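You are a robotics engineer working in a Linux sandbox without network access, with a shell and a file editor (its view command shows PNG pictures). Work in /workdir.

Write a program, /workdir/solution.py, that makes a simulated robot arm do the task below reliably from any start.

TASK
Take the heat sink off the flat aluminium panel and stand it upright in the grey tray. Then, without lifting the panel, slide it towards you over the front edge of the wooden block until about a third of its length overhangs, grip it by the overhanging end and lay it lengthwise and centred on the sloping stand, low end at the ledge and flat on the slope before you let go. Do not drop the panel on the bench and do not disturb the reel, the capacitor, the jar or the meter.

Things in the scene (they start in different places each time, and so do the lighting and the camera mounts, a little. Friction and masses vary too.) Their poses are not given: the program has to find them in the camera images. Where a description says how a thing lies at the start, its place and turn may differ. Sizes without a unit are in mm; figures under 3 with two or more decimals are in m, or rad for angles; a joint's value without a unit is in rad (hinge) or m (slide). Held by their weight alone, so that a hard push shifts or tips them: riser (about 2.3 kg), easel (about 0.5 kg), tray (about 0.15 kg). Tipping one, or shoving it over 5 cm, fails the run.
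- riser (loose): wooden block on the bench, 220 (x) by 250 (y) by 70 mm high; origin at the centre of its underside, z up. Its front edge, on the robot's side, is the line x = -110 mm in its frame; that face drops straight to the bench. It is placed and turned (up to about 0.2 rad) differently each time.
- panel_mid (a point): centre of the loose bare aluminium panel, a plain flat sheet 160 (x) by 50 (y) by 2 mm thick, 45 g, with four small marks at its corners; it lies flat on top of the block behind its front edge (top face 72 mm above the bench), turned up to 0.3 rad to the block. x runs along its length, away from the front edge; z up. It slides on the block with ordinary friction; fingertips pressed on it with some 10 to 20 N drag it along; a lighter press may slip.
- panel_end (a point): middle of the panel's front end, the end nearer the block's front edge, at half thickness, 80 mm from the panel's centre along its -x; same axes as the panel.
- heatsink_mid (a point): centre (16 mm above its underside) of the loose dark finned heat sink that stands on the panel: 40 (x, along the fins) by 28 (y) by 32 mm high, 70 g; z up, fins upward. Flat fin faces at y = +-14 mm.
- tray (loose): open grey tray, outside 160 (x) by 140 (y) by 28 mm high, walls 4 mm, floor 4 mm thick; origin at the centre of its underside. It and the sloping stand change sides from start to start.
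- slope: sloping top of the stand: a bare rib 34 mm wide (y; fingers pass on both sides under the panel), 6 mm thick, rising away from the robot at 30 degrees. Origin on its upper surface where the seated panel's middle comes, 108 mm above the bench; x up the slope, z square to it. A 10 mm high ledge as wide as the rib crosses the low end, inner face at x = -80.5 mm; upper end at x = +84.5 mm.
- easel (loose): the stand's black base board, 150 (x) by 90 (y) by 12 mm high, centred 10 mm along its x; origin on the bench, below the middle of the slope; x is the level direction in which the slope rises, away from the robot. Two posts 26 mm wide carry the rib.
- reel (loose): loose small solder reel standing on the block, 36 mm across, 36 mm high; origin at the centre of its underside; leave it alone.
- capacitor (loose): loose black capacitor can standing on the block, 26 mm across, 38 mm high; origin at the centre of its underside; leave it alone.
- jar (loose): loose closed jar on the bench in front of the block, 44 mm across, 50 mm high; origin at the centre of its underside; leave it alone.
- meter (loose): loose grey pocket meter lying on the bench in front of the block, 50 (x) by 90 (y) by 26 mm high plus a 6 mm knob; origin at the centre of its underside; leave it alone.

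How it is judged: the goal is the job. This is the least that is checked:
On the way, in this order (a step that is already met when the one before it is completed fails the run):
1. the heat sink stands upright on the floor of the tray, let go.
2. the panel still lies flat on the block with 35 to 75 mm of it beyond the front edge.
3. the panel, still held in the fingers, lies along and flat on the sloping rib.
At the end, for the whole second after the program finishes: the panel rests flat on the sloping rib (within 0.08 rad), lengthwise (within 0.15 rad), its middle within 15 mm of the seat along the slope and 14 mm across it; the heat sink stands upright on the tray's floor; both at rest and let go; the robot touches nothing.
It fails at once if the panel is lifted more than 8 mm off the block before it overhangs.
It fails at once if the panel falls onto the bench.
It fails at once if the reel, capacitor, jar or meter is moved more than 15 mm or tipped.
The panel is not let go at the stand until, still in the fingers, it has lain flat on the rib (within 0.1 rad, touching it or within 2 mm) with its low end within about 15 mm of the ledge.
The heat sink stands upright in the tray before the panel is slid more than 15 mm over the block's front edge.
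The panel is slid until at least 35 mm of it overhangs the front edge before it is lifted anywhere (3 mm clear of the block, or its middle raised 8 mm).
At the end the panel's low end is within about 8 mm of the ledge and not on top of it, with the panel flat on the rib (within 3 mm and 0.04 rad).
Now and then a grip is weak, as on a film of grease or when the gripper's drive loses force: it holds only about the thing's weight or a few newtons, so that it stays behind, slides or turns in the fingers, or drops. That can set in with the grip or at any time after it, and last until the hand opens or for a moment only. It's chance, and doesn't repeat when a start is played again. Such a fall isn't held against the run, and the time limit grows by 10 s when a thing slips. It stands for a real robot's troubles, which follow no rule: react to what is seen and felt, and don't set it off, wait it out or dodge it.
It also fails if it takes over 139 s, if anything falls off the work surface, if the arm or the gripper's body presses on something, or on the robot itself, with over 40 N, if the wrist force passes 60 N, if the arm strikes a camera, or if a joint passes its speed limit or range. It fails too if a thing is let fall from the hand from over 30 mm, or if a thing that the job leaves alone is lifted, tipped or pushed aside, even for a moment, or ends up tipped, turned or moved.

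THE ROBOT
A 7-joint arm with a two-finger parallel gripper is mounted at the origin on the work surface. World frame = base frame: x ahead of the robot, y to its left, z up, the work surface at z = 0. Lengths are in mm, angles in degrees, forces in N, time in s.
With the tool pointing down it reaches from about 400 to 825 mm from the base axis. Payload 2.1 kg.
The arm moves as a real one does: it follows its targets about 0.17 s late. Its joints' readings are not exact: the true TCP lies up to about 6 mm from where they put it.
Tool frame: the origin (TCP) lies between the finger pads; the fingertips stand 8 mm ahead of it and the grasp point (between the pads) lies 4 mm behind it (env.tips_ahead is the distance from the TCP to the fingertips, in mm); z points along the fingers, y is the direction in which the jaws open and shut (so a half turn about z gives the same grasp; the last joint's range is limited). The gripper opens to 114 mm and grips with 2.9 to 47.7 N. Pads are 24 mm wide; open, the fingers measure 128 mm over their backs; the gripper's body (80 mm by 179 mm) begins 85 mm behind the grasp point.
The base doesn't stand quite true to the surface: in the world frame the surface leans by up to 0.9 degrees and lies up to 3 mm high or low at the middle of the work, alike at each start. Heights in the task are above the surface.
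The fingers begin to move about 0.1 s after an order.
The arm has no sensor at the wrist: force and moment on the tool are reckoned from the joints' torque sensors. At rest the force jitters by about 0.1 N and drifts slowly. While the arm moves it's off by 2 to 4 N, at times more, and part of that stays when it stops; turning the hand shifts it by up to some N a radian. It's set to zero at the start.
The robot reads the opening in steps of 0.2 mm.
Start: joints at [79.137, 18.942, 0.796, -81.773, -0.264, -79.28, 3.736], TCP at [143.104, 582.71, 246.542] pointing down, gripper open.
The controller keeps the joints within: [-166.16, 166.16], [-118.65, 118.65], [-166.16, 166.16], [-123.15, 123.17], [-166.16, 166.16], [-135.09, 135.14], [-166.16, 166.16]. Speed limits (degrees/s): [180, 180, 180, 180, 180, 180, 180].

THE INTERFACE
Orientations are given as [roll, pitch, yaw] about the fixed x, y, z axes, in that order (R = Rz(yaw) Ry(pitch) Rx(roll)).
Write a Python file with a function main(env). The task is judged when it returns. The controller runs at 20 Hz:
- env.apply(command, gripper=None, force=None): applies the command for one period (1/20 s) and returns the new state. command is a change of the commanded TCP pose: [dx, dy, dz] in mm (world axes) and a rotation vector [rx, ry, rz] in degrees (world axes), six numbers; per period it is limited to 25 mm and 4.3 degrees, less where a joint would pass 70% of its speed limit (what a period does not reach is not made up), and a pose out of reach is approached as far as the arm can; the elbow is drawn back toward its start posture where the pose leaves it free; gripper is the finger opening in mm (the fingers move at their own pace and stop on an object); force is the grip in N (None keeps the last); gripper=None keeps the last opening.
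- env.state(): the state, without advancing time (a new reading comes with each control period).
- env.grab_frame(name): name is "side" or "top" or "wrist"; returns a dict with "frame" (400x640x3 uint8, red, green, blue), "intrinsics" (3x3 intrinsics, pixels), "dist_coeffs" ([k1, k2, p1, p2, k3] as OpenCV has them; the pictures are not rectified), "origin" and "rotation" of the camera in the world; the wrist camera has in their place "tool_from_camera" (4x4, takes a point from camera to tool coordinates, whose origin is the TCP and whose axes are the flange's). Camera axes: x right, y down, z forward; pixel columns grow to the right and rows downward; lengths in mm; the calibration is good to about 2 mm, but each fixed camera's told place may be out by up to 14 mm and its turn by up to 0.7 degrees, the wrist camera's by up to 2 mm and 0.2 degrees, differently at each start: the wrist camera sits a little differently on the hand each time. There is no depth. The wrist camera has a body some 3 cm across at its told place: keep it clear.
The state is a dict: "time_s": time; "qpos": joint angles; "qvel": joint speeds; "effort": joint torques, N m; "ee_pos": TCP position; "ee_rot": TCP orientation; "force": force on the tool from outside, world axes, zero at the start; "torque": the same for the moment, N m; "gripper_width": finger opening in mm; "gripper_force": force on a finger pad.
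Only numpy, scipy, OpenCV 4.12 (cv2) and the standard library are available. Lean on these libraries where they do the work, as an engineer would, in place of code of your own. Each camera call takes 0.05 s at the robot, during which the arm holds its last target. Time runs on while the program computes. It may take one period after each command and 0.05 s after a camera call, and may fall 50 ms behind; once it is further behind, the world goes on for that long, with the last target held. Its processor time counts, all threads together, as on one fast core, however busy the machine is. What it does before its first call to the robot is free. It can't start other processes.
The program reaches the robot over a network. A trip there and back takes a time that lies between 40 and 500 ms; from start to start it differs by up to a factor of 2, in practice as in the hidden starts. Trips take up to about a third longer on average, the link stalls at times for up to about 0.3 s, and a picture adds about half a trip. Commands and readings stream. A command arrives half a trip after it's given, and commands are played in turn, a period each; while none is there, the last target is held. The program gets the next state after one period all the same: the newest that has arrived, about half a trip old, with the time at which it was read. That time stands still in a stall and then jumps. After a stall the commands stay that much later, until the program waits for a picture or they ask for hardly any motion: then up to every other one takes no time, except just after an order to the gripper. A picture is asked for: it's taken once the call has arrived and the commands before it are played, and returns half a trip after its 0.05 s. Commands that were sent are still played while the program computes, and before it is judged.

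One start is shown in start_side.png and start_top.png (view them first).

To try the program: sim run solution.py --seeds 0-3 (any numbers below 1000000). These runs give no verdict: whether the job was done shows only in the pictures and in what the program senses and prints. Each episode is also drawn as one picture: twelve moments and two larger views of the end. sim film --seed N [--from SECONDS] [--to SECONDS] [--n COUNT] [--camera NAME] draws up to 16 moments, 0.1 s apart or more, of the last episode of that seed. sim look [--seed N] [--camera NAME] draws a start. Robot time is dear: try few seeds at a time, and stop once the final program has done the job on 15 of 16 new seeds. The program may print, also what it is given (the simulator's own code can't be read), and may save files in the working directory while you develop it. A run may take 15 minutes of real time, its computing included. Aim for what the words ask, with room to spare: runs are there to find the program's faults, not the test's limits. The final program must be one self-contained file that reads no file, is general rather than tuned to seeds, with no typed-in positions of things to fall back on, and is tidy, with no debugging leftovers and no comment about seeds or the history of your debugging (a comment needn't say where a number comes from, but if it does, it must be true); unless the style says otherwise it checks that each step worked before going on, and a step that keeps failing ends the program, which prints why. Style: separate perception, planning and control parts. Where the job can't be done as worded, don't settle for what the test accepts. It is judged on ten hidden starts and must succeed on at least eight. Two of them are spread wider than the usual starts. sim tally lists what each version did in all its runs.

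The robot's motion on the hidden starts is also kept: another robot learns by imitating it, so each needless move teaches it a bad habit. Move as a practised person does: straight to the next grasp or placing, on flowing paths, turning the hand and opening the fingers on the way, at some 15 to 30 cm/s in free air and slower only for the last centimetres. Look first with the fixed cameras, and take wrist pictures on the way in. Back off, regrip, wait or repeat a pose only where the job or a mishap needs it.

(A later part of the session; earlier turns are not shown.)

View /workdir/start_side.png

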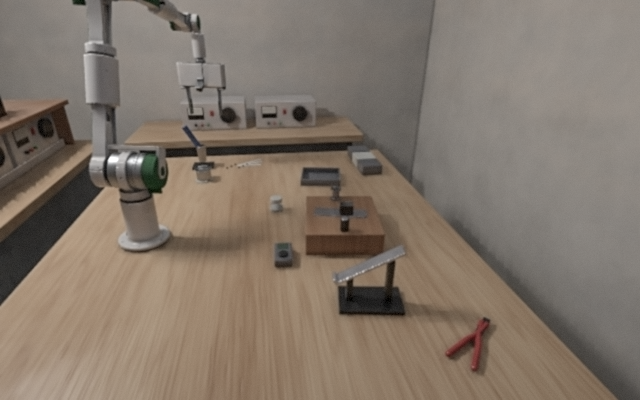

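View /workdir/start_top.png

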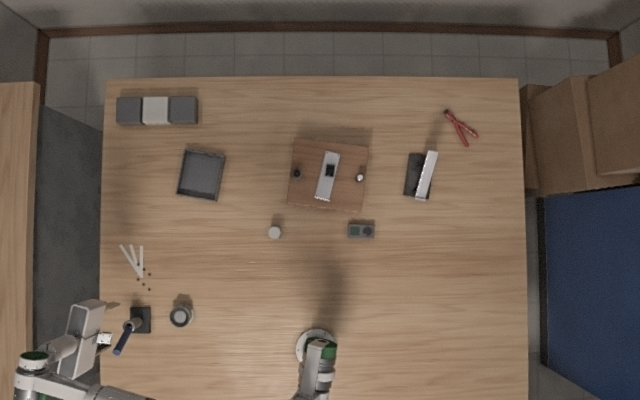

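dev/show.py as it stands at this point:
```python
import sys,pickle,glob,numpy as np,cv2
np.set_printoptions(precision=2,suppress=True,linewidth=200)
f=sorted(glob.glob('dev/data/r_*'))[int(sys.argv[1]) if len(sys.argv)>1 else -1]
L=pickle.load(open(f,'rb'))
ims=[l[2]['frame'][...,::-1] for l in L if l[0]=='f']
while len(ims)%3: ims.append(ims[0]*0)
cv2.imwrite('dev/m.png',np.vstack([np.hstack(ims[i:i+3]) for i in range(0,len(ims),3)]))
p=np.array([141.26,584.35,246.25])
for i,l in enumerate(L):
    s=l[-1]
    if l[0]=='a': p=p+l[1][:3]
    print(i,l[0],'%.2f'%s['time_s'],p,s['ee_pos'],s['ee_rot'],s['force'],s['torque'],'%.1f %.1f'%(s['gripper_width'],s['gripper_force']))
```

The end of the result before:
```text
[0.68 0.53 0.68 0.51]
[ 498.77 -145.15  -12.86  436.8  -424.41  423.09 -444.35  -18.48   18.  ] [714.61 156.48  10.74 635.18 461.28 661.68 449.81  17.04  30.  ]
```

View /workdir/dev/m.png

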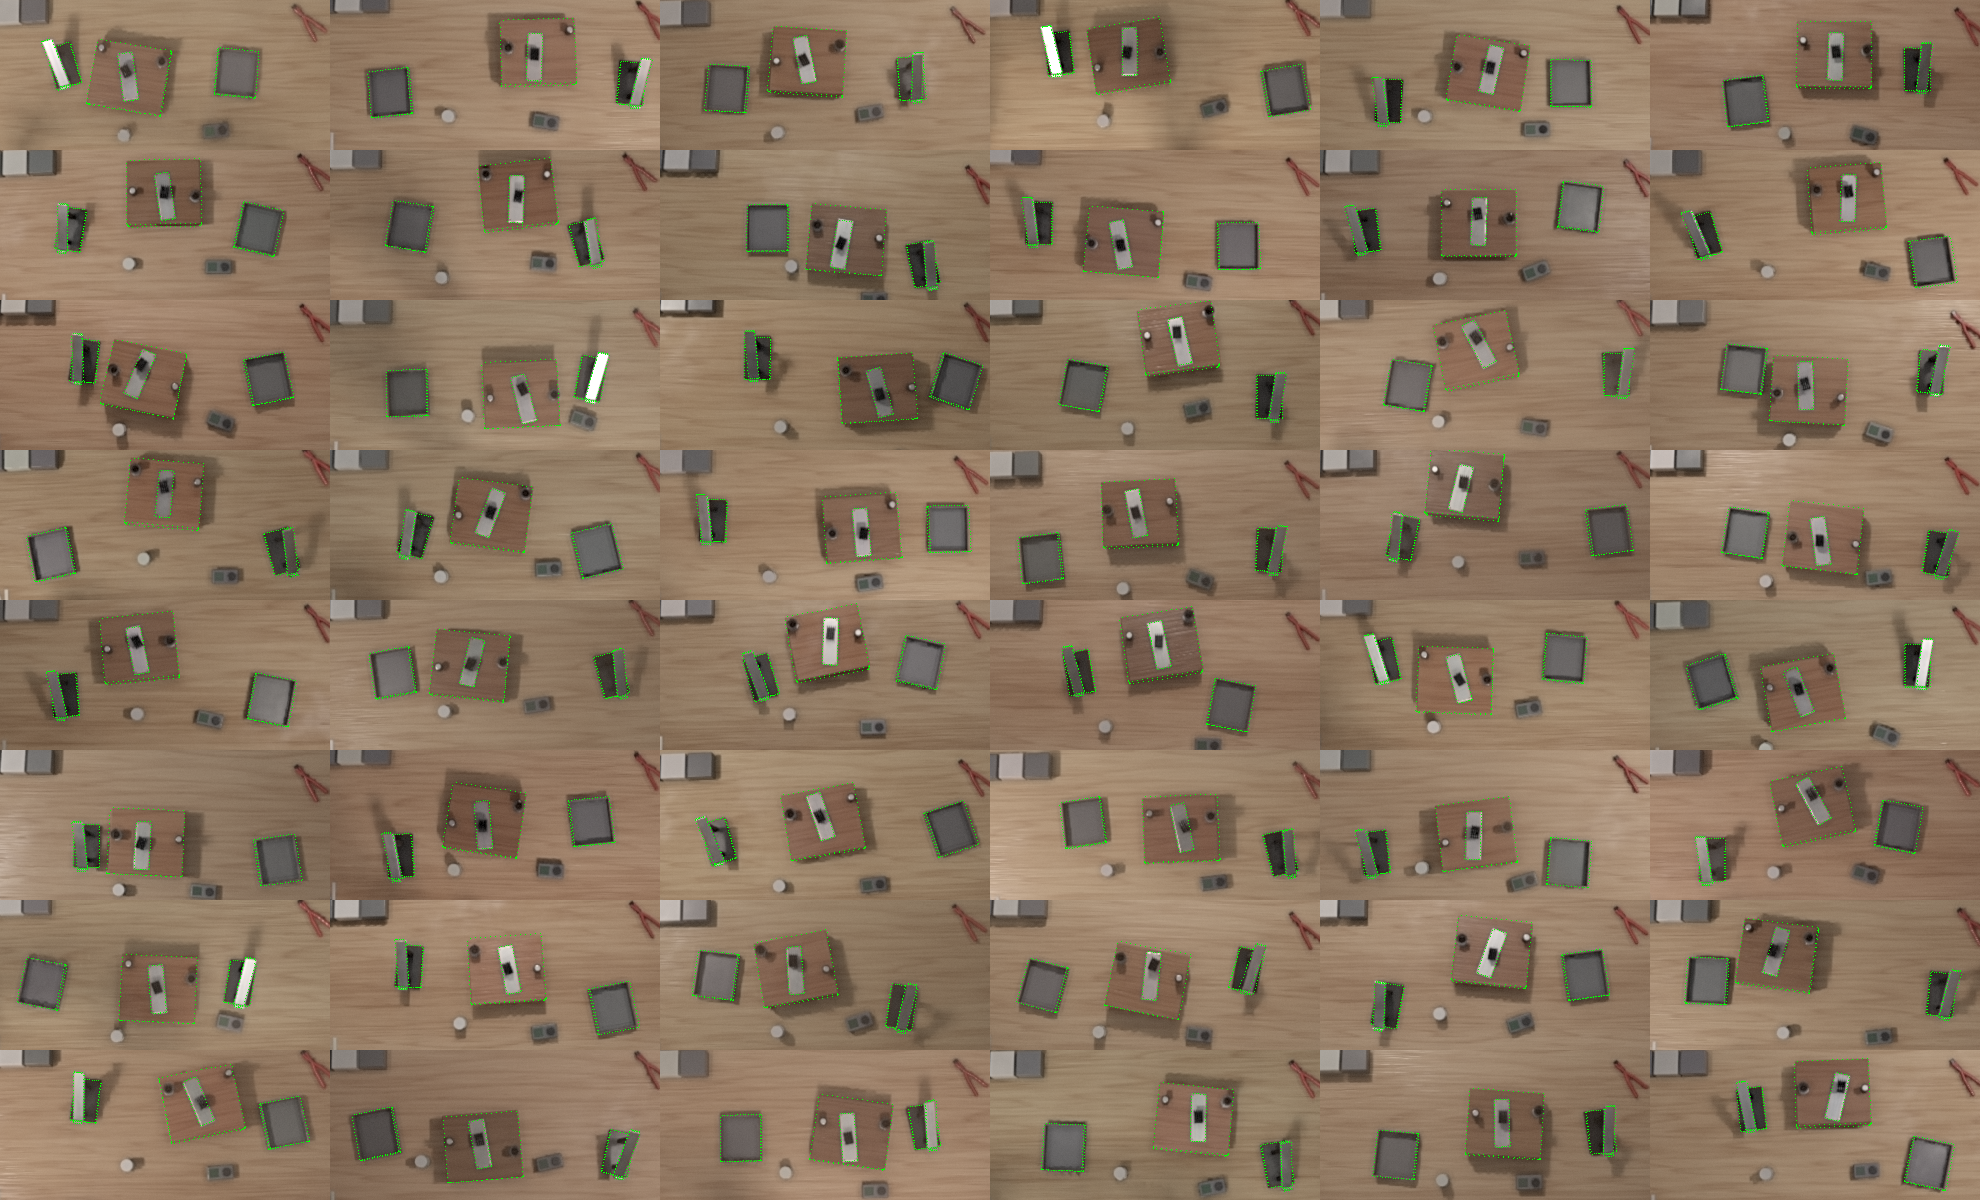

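```bash
cd /workdir; cat > dev/fault.py <<'E'

_apply=_Rec.apply
def _faulty(s,c,gripper=None,force=None):
    if not hasattr(s,'F'): s.F=[dict(w=w,delay=d,open=o,n=n,t=None) for w,d,o,n in FAULTS]
    st=s.env.state()
    for f in s.F:
        if f['t'] is None:
            if abs(st['gripper_width']-f['w'])<2.5 and st['gripper_force']>11: f['t']=0
        else:
            f['t']+=1
            if f['t']==f['delay']: gripper=st['gripper_width']+f['open']; print('FAULT',st['time_s'])
            if f['t']==f['delay']+f['n']: gripper=0.0
    return _apply(s,c,gripper,force)
_Rec.apply=_faulty
E
cat > dev/frun.sh <<'E'
cd /workdir; (cat solution.py dev/rec.py; echo "FAULTS=$2"; cat dev/fault.py) > dev/runf_$1.py; sim run dev/runf_$1.py --seeds $1
E
sh dev/frun.sh 20 "[(28,4,6,6),(50,30,2.5,3)]"; sh dev/frun.sh 21 "[(50,38,12,8)]"; sh dev/frun.sh 22 "[(28,26,8,6),(50,6,1.5,3)]"
```

```text
seed 20: ran (53.63 s, 0.79 s of it while the program computed)
  peaks (forces smoothed over 0.04 s; joint_speed as a share of its limit): {'wrist_N': 25.4, 'joint_speed': 0.32}
  printed:
    FAULT 6.6167
      7.5 s  heat sink: it has slipped out of the fingers
     17.3 s  the heat sink stands in the tray
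     23.5 s  the panel overhangs by 52 mm
    FAULT 27.2417
     28.4 s  panel: it has slipped out of the fingers
     36.4 s  panel: the fingers did not get a firm hold
     43.6 s  panel: the fingers did not get a firm hold
     52.0 s  panel: the fingers did not get a firm hold
    Stopped: gave up after 4 attempts; panel: the fingers did not get a firm hold
    LOG /workdir/dev/data/r_1799221699765.pkl
seed 20 drawn, picture: /workdir/pics/film_17_20.png
1 run
seed 21: ran (49.48 s, 0.53 s of it while the program computed)
  peaks (forces smoothed over 0.04 s; joint_speed as a share of its limit): {'wrist_N': 17.09, 'joint_speed': 0.37}
  printed:
     12.5 s  the heat sink stands in the tray
     18.6 s  the panel overhangs by 52 mm
    FAULT 22.9083
     24.5 s  panel: it has slipped out of the fingers
     31.5 s  panel: it has slipped out of the fingers
     40.2 s  panel: the fingers did not get a firm hold
     47.7 s  panel: it has slipped out of the fingers
    Stopped: gave up after 4 attempts; panel: it has slipped out of the fingers
    LOG /workdir/dev/data/r_1799221746360.pkl
seed 21 drawn, picture: /workdir/pics/film_18_21.png
1 run
seed 22: ran (33.76 s, 0.61 s of it while the program computed)
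  peaks (forces smoothed over 0.04 s; joint_speed as a share of its limit): {'wrist_N': 13.98, 'joint_speed': 0.3}
  printed:
    FAULT 7.8083
      9.4 s  heat sink: it has slipped out of the fingers
     17.4 s  the panel overhangs by 53 mm
    FAULT 19.275
     20.1 s  panel: it has slipped out of the fingers
     21.6 s  the panel overhangs by 54 mm
     32.2 s  the panel lies on the stand, -1.5 mm from the ledge and -2.2 mm aside
    LOG /workdir/dev/data/r_1799221783162.pkl
seed 22 drawn, picture: /workdir/pics/film_19_22.png
1 run
```

```bash
cd /workdir; python3 dev/show.py -3 > dev/log20.txt; cp dev/m.png dev/m20.png;  python3 dev/show.py -2 > dev/log.txt; awk '$3>28.5 && $3<32 && (NR%2==0 || $2=="f")' dev/log.txt | cut -c1-170; awk '$3>31.5 && $3<36.5 && (NR%3==0 || $2=="f")' dev/log20.txt | cut -c1-170; python3 dev/show.py -1 >/dev/null
```

View /workdir/dev/m20.png

View /workdir/pics/film_18_21.png

```text
467 a 28.57 [524.63 236.01  39.09] [528.2  236.04 141.26] [-179.79   -0.22  -12.76] [ 0.87 -2.74  0.52] [0.23 0.15 0.18] 72.0 0.0
469 a 28.67 [524.63 236.01  26.19] [527.8  237.17 124.3 ] [-179.76   -0.2   -12.71] [ 0.62 -2.06  0.64] [0.33 0.21 0.18] 72.0 0.0
471 a 28.77 [524.63 236.01  18.98] [527.39 238.22 107.29] [-179.75   -0.19  -12.63] [ 0.49 -1.68  0.48] [0.24 0.16 0.14] 72.0 0.0
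473 a 28.86 [524.63 236.01  15.37] [527.67 237.75  91.71] [-179.77   -0.2   -12.71] [ 1.44 -2.66  1.4 ] [0.48 0.36 0.16] 72.0 0.0
475 a 28.97 [524.63 236.01  12.38] [527.81 237.55  73.29] [-179.77   -0.21  -12.73] [ 0.51 -1.85  0.74] [0.33 0.22 0.17] 72.0 0.0
477 a 29.07 [524.63 236.01   9.65] [527.77 237.5   56.47] [-179.79   -0.21  -12.73] [ 0.51 -1.17  0.29] [0.18 0.13 0.08] 72.0 0.0
479 a 29.16 [524.63 236.01   7.92] [527.64 237.31  42.3 ] [-179.82   -0.2   -12.71] [ 0.52 -2.41  1.86] [0.56 0.37 0.24] 72.0 0.0
481 a 29.27 [524.63 236.01   7.38] [527.13 236.3   29.06] [-179.9    -0.12  -12.69] [ 0.05 -1.89  0.57] [0.3  0.18 0.19] 72.0 0.0
483 a 29.36 [524.63 236.01   7.34] [526.89 235.61  21.93] [-179.94   -0.08  -12.69] [ 1.01 -1.6   0.26] [ 0.22  0.25 -0.  ] 72.0 0.0
485 a 29.47 [524.63 236.01   7.34] [526.89 235.06  16.71] [-179.95   -0.07  -12.69] [ 1.21 -2.3   0.49] [0.31 0.24 0.08] 72.0 0.0
487 a 29.57 [524.63 236.01   7.34] [526.84 234.74  13.17] [-179.96   -0.06  -12.7 ] [ 0.33 -2.12  1.19] [0.38 0.25 0.19] 72.0 0.0
489 a 29.67 [524.63 236.01   7.34] [526.73 234.5   10.46] [-179.98   -0.04  -12.7 ] [ 1.02 -1.76  0.32] [0.25 0.21 0.05] 72.0 0.0
491 a 29.77 [524.63 236.01   7.2 ] [526.63 234.39   8.8 ] [-179.99   -0.02  -12.7 ] [ 0.9  -1.86  0.35] [0.26 0.19 0.1 ] 72.0 0.0
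493 a 29.87 [524.63 236.01   6.2 ] [526.62 234.35   8.09] [-179.99   -0.02  -12.69] [ 0.41 -1.92  0.25] [0.26 0.17 0.14] 72.0 0.0
495 a 29.97 [524.63 236.01   5.65] [526.6  234.38   7.85] [-179.99   -0.02  -12.69] [ 0.63 -1.55  0.61] [0.24 0.17 0.11] 72.0 0.0
497 a 30.07 [524.63 236.01   5.52] [526.6  234.38   7.81] [-179.99   -0.02  -12.69] [ 0.57 -1.71  0.89] [0.25 0.19 0.12] 72.0 0.1
499 a 30.17 [524.63 236.01   5.5 ] [526.61 234.39   7.8 ] [-179.99   -0.02  -12.66] [ 0.33 -1.6   0.96] [0.23 0.17 0.12] 72.0 0.2
501 a 30.27 [524.63 236.01   5.5 ] [526.64 234.37   7.79] [-179.99   -0.02  -12.63] [ 0.43 -1.68  1.17] [0.22 0.18 0.11] 72.0 0.4
503 a 30.36 [524.63 236.01   5.47] [526.72 234.35   7.72] [-179.99   -0.02  -12.5 ] [ 0.06 -1.83  3.54] [0.31 0.19 0.13] 72.0 1.5
505 a 30.47 [524.63 236.01   5.92] [526.72 234.35   7.68] [-180.     -0.01  -12.5 ] [-0.35 -1.86  6.7 ] [0.45 0.21 0.17] 72.0 3.0
507 a 30.56 [524.63 236.01   6.9 ] [526.75 234.32   7.66] [180.    -0.01 -12.46] [-0.07 -1.87  7.72] [0.49 0.26 0.12] 72.0 3.5
509 a 30.67 [524.63 236.01   6.9 ] [526.74 234.33   7.64] [180.    -0.01 -12.45] [-0.02 -1.88  7.96] [0.5  0.25 0.15] 72.0 3.6
511 a 30.77 [524.63 236.01   6.9 ] [526.75 234.34   7.65] [-180.     -0.01  -12.45] [-0.11 -1.98  8.11] [0.5  0.26 0.12] 72.0 3.6
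513 a 30.87 [524.63 236.01   6.9 ] [526.74 234.32   7.63] [180.    -0.01 -12.45] [-0.22 -1.92  8.02] [0.5  0.24 0.14] 72.0 3.7
515 a 30.97 [524.63 236.01   6.9 ] [526.73 234.34   7.64] [180.    -0.   -12.45] [ 0.1  -2.07  8.03] [0.49 0.25 0.13] 72.0 3.7
517 a 31.07 [524.63 236.01   6.9 ] [526.74 234.33   7.64] [180.    -0.01 -12.46] [ 0.18 -1.95  7.88] [0.51 0.26 0.12] 72.0 3.6
519 a 31.17 [524.63 236.01   6.9 ] [526.75 234.34   7.65] [180.    -0.01 -12.46] [ 0.04 -2.03  8.25] [0.52 0.26 0.14] 72.0 3.7
521 a 31.27 [524.63 236.01   6.9 ] [527.32 236.37   7.53] [-179.75   -0.11  -12.31] [-0.87  0.77  6.68] [0.78 0.23 0.29] 67.5 3.5
523 a 31.36 [524.63 236.01   6.9 ] [527.56 236.35   7.52] [-179.77   -0.14  -12.75] [-0.41  0.11  6.05] [ 0.46 -0.1   0.21] 56.3 3.2
525 a 31.46 [524.63 236.01   7.26] [527.61 236.49   8.55] [-179.81   -0.12  -12.78] [-1.98  0.31 18.96] [0.33 0.03 0.25] 44.1 8.3
527 a 31.57 [524.63 236.01   8.91] [528.23 236.72   9.36] [-179.79   -0.17  -12.72] [-1.93 -1.37 16.25] [ 0.37 -0.07  0.47] 28.6 8.6
529 a 31.67 [524.63 236.01   8.91] [528.47 236.35   9.36] [-179.82   -0.21  -12.71] [-1.27 -2.32 15.74] [ 0.3  -0.09  0.49] 15.1 8.2
531 a 31.77 [524.63 236.01   8.91] [528.45 235.58   9.37] [-179.93   -0.21  -12.66] [-1.04 -2.22 15.52] [0.36 0.03 0.39] 3.1 7.9
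533 a 31.87 [524.63 236.01   9.13] [528.37 235.09   9.38] [179.99  -0.21 -12.61] [-0.91 -2.33 15.77] [0.43 0.08 0.38] 0.4 7.6
535 a 31.97 [524.63 236.01  12.55] [528.38 235.11   9.39] [179.99  -0.21 -12.61] [-1.19 -2.05 15.41] [0.39 0.05 0.4 ] 0.4 7.5
530 a 31.60 [625.12 122.36  65.06] [628.97 121.94 152.5 ] [-179.93   -0.27   13.98] [ 6.25 -1.63  0.83] [-0.17 -0.35  0.74] 72.0 0.0
533 a 31.75 [625.12 122.36  40.26] [629.15 123.21 127.62] [-179.91   -0.28   14.13] [ 7.07 -1.42  1.44] [-0.25 -0.36  0.8 ] 72.0 0.0
536 a 31.90 [625.12 122.36  23.73] [629.3  122.88 102.21] [-179.92   -0.27   14.11] [ 6.16 -2.2   1.83] [-0.34 -0.31  0.71] 72.0 0.0
539 a 32.04 [625.12 122.36  17.49] [629.37 122.93  78.1 ] [-179.91   -0.27   14.11] [ 7.15 -1.28  1.22] [-0.25 -0.38  0.83] 72.0 0.0
542 a 32.20 [625.12 122.36  13.08] [629.28 123.01  51.65] [-179.89   -0.25   14.12] [ 5.64 -1.83  1.84] [-0.3  -0.29  0.65] 72.0 0.0
545 a 32.35 [625.12 122.36  10.21] [628.09 122.09  31.57] [-179.93   -0.11   13.99] [ 6.79 -0.56 -0.46] [-0.06 -0.35  0.76] 72.0 0.0
548 a 32.50 [625.12 122.36   9.69] [627.57 121.27  21.29] [-179.98   -0.06   13.89] [ 6.06 -0.9   1.19] [-0.17 -0.31  0.69] 72.0 0.0
551 a 32.65 [625.12 122.36   9.69] [627.46 120.84  15.74] [179.98  -0.06  13.86] [ 6.31 -0.45  1.57] [-0.19 -0.32  0.72] 72.0 0.0
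554 a 32.80 [625.12 122.36   9.69] [627.21 120.68  12.  ] [179.98  -0.03  13.83] [ 5.99 -1.07  0.85] [-0.16 -0.32  0.69] 72.0 0.0
557 a 32.95 [625.12 122.36   8.69] [627.1  120.7   10.51] [179.99  -0.02  13.78] [ 6.07 -1.68  0.59] [-0.17 -0.31  0.69] 72.0 0.0
560 a 33.09 [625.12 122.36   7.94] [627.05 120.71  10.16] [179.99  -0.02  13.78] [ 5.95 -1.35  0.3 ] [-0.1  -0.31  0.68] 72.0 0.0
563 a 33.25 [625.12 122.36   7.77] [626.94 120.7   10.01] [180.    -0.01  13.78] [ 5.88 -0.98  0.32] [-0.1  -0.31  0.68] 72.0 0.0
566 a 33.40 [625.12 122.36   7.43] [627.06 120.73   9.42] [180.    -0.02  13.78] [ 6.28 -1.58  0.71] [-0.15 -0.32  0.7 ] 72.0 0.0
569 a 33.55 [625.12 122.36   6.51] [626.97 120.71   8.51] [180.    -0.01  13.79] [ 6.47 -2.13  1.08] [-0.23 -0.33  0.74] 72.0 0.0
572 a 33.70 [625.12 122.36   5.93] [626.95 120.71   8.15] [180.    -0.01  13.79] [ 6.52 -2.57  1.  ] [-0.24 -0.35  0.76] 72.0 0.0
575 a 33.85 [625.12 122.36   5.71] [626.99 120.71   7.86] [180.    -0.01  13.79] [ 6.78 -2.98  1.22] [-0.28 -0.35  0.77] 72.0 0.0
578 a 34.00 [625.12 122.36   5.27] [627.03 120.73   7.51] [-180.     -0.01   13.79] [ 6.67 -3.45  3.16] [-0.2  -0.29  0.77] 72.0 1.2
581 a 34.15 [625.12 122.36   5.71] [627.01 120.74   7.46] [-180.     -0.     13.79] [ 6.66 -3.2   5.17] [-0.08 -0.27  0.78] 72.0 2.3
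584 a 34.30 [625.12 122.36   6.7 ] [627.01 120.71   7.43] [-180.     -0.     13.78] [ 6.75 -3.12  7.05] [ 0.   -0.25  0.77] 72.0 3.2
587 a 34.45 [625.12 122.36   6.7 ] [627.   120.73   7.41] [-180.     -0.     13.78] [ 6.37 -3.07  8.4 ] [ 0.05 -0.23  0.77] 72.0 3.7
590 a 34.60 [625.12 122.36   6.7 ] [627.01 120.72   7.42] [-180.     -0.01   13.78] [ 6.77 -3.08  8.14] [ 0.06 -0.26  0.77] 72.0 3.7
593 a 34.75 [625.12 122.36   6.7 ] [627.01 120.71   7.41] [-180.     -0.02   13.78] [ 6.51 -2.91  7.92] [ 0.05 -0.26  0.77] 72.0 3.6
596 a 34.89 [625.12 122.36   6.7 ] [626.4  122.93   7.32] [-179.82   -0.     13.66] [ 5.18 -1.15  8.41] [ 0.33 -0.12  0.72] 64.7 3.7
599 a 35.05 [625.12 122.36   6.7 ] [626.24 123.44   7.99] [-179.8     0.04   13.42] [ 3.12  3.81 33.47] [ 0.79 -0.11  0.7 ] 45.5 22.0
602 a 35.20 [625.12 122.36   6.7 ] [626.97 124.27   9.18] [-179.86   -0.02   13.48] [ 4.97  0.22 17.02] [ 0.34 -0.05  0.75] 24.1 8.2
605 a 35.35 [625.12 122.36   6.7 ] [627.37 122.99   9.2 ] [-179.96   -0.05   13.46] [ 5.87 -0.96 14.53] [ 0.1  -0.24  0.71] 4.3 7.1
608 a 35.50 [625.12 122.36   6.7 ] [627.58 122.16   9.22] [-180.     -0.07   13.41] [ 6.27 -0.94 13.18] [ 0.14 -0.27  0.73] 0.4 6.5
611 a 35.64 [625.12 122.36   6.7 ] [627.58 122.16   9.22] [-180.     -0.07   13.41] [ 6.25 -0.98 13.15] [ 0.17 -0.27  0.75] 0.4 6.5
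614 a 35.79 [625.12 122.36   6.7 ] [627.58 122.13   9.22] [-179.99   -0.08   13.41] [ 6.31 -0.92 12.68] [ 0.18 -0.27  0.77] 0.4 6.5
617 a 35.95 [625.12 122.36   6.7 ] [627.59 122.14   9.23] [-179.98   -0.08   13.4 ] [ 6.48 -0.85 12.99] [ 0.21 -0.27  0.77] 0.4 6.5
620 a 36.10 [625.12 122.36   6.7 ] [627.57 122.14   9.21] [-179.97   -0.08   13.4 ] [ 6.5  -0.67 12.67] [ 0.23 -0.28  0.78] 0.4 6.5
623 a 36.25 [625.12 122.36   6.7 ] [627.57 122.14   9.21] [-179.97   -0.09   13.4 ] [ 6.58 -0.78 12.64] [ 0.22 -0.26  0.78] 0.4 6.4
626 a 36.40 [625.12 122.36   6.7 ] [627.59 122.13   9.22] [-179.97   -0.09   13.4 ] [ 6.52 -0.8  12.65] [ 0.21 -0.28  0.79] 0.4 6.3
```

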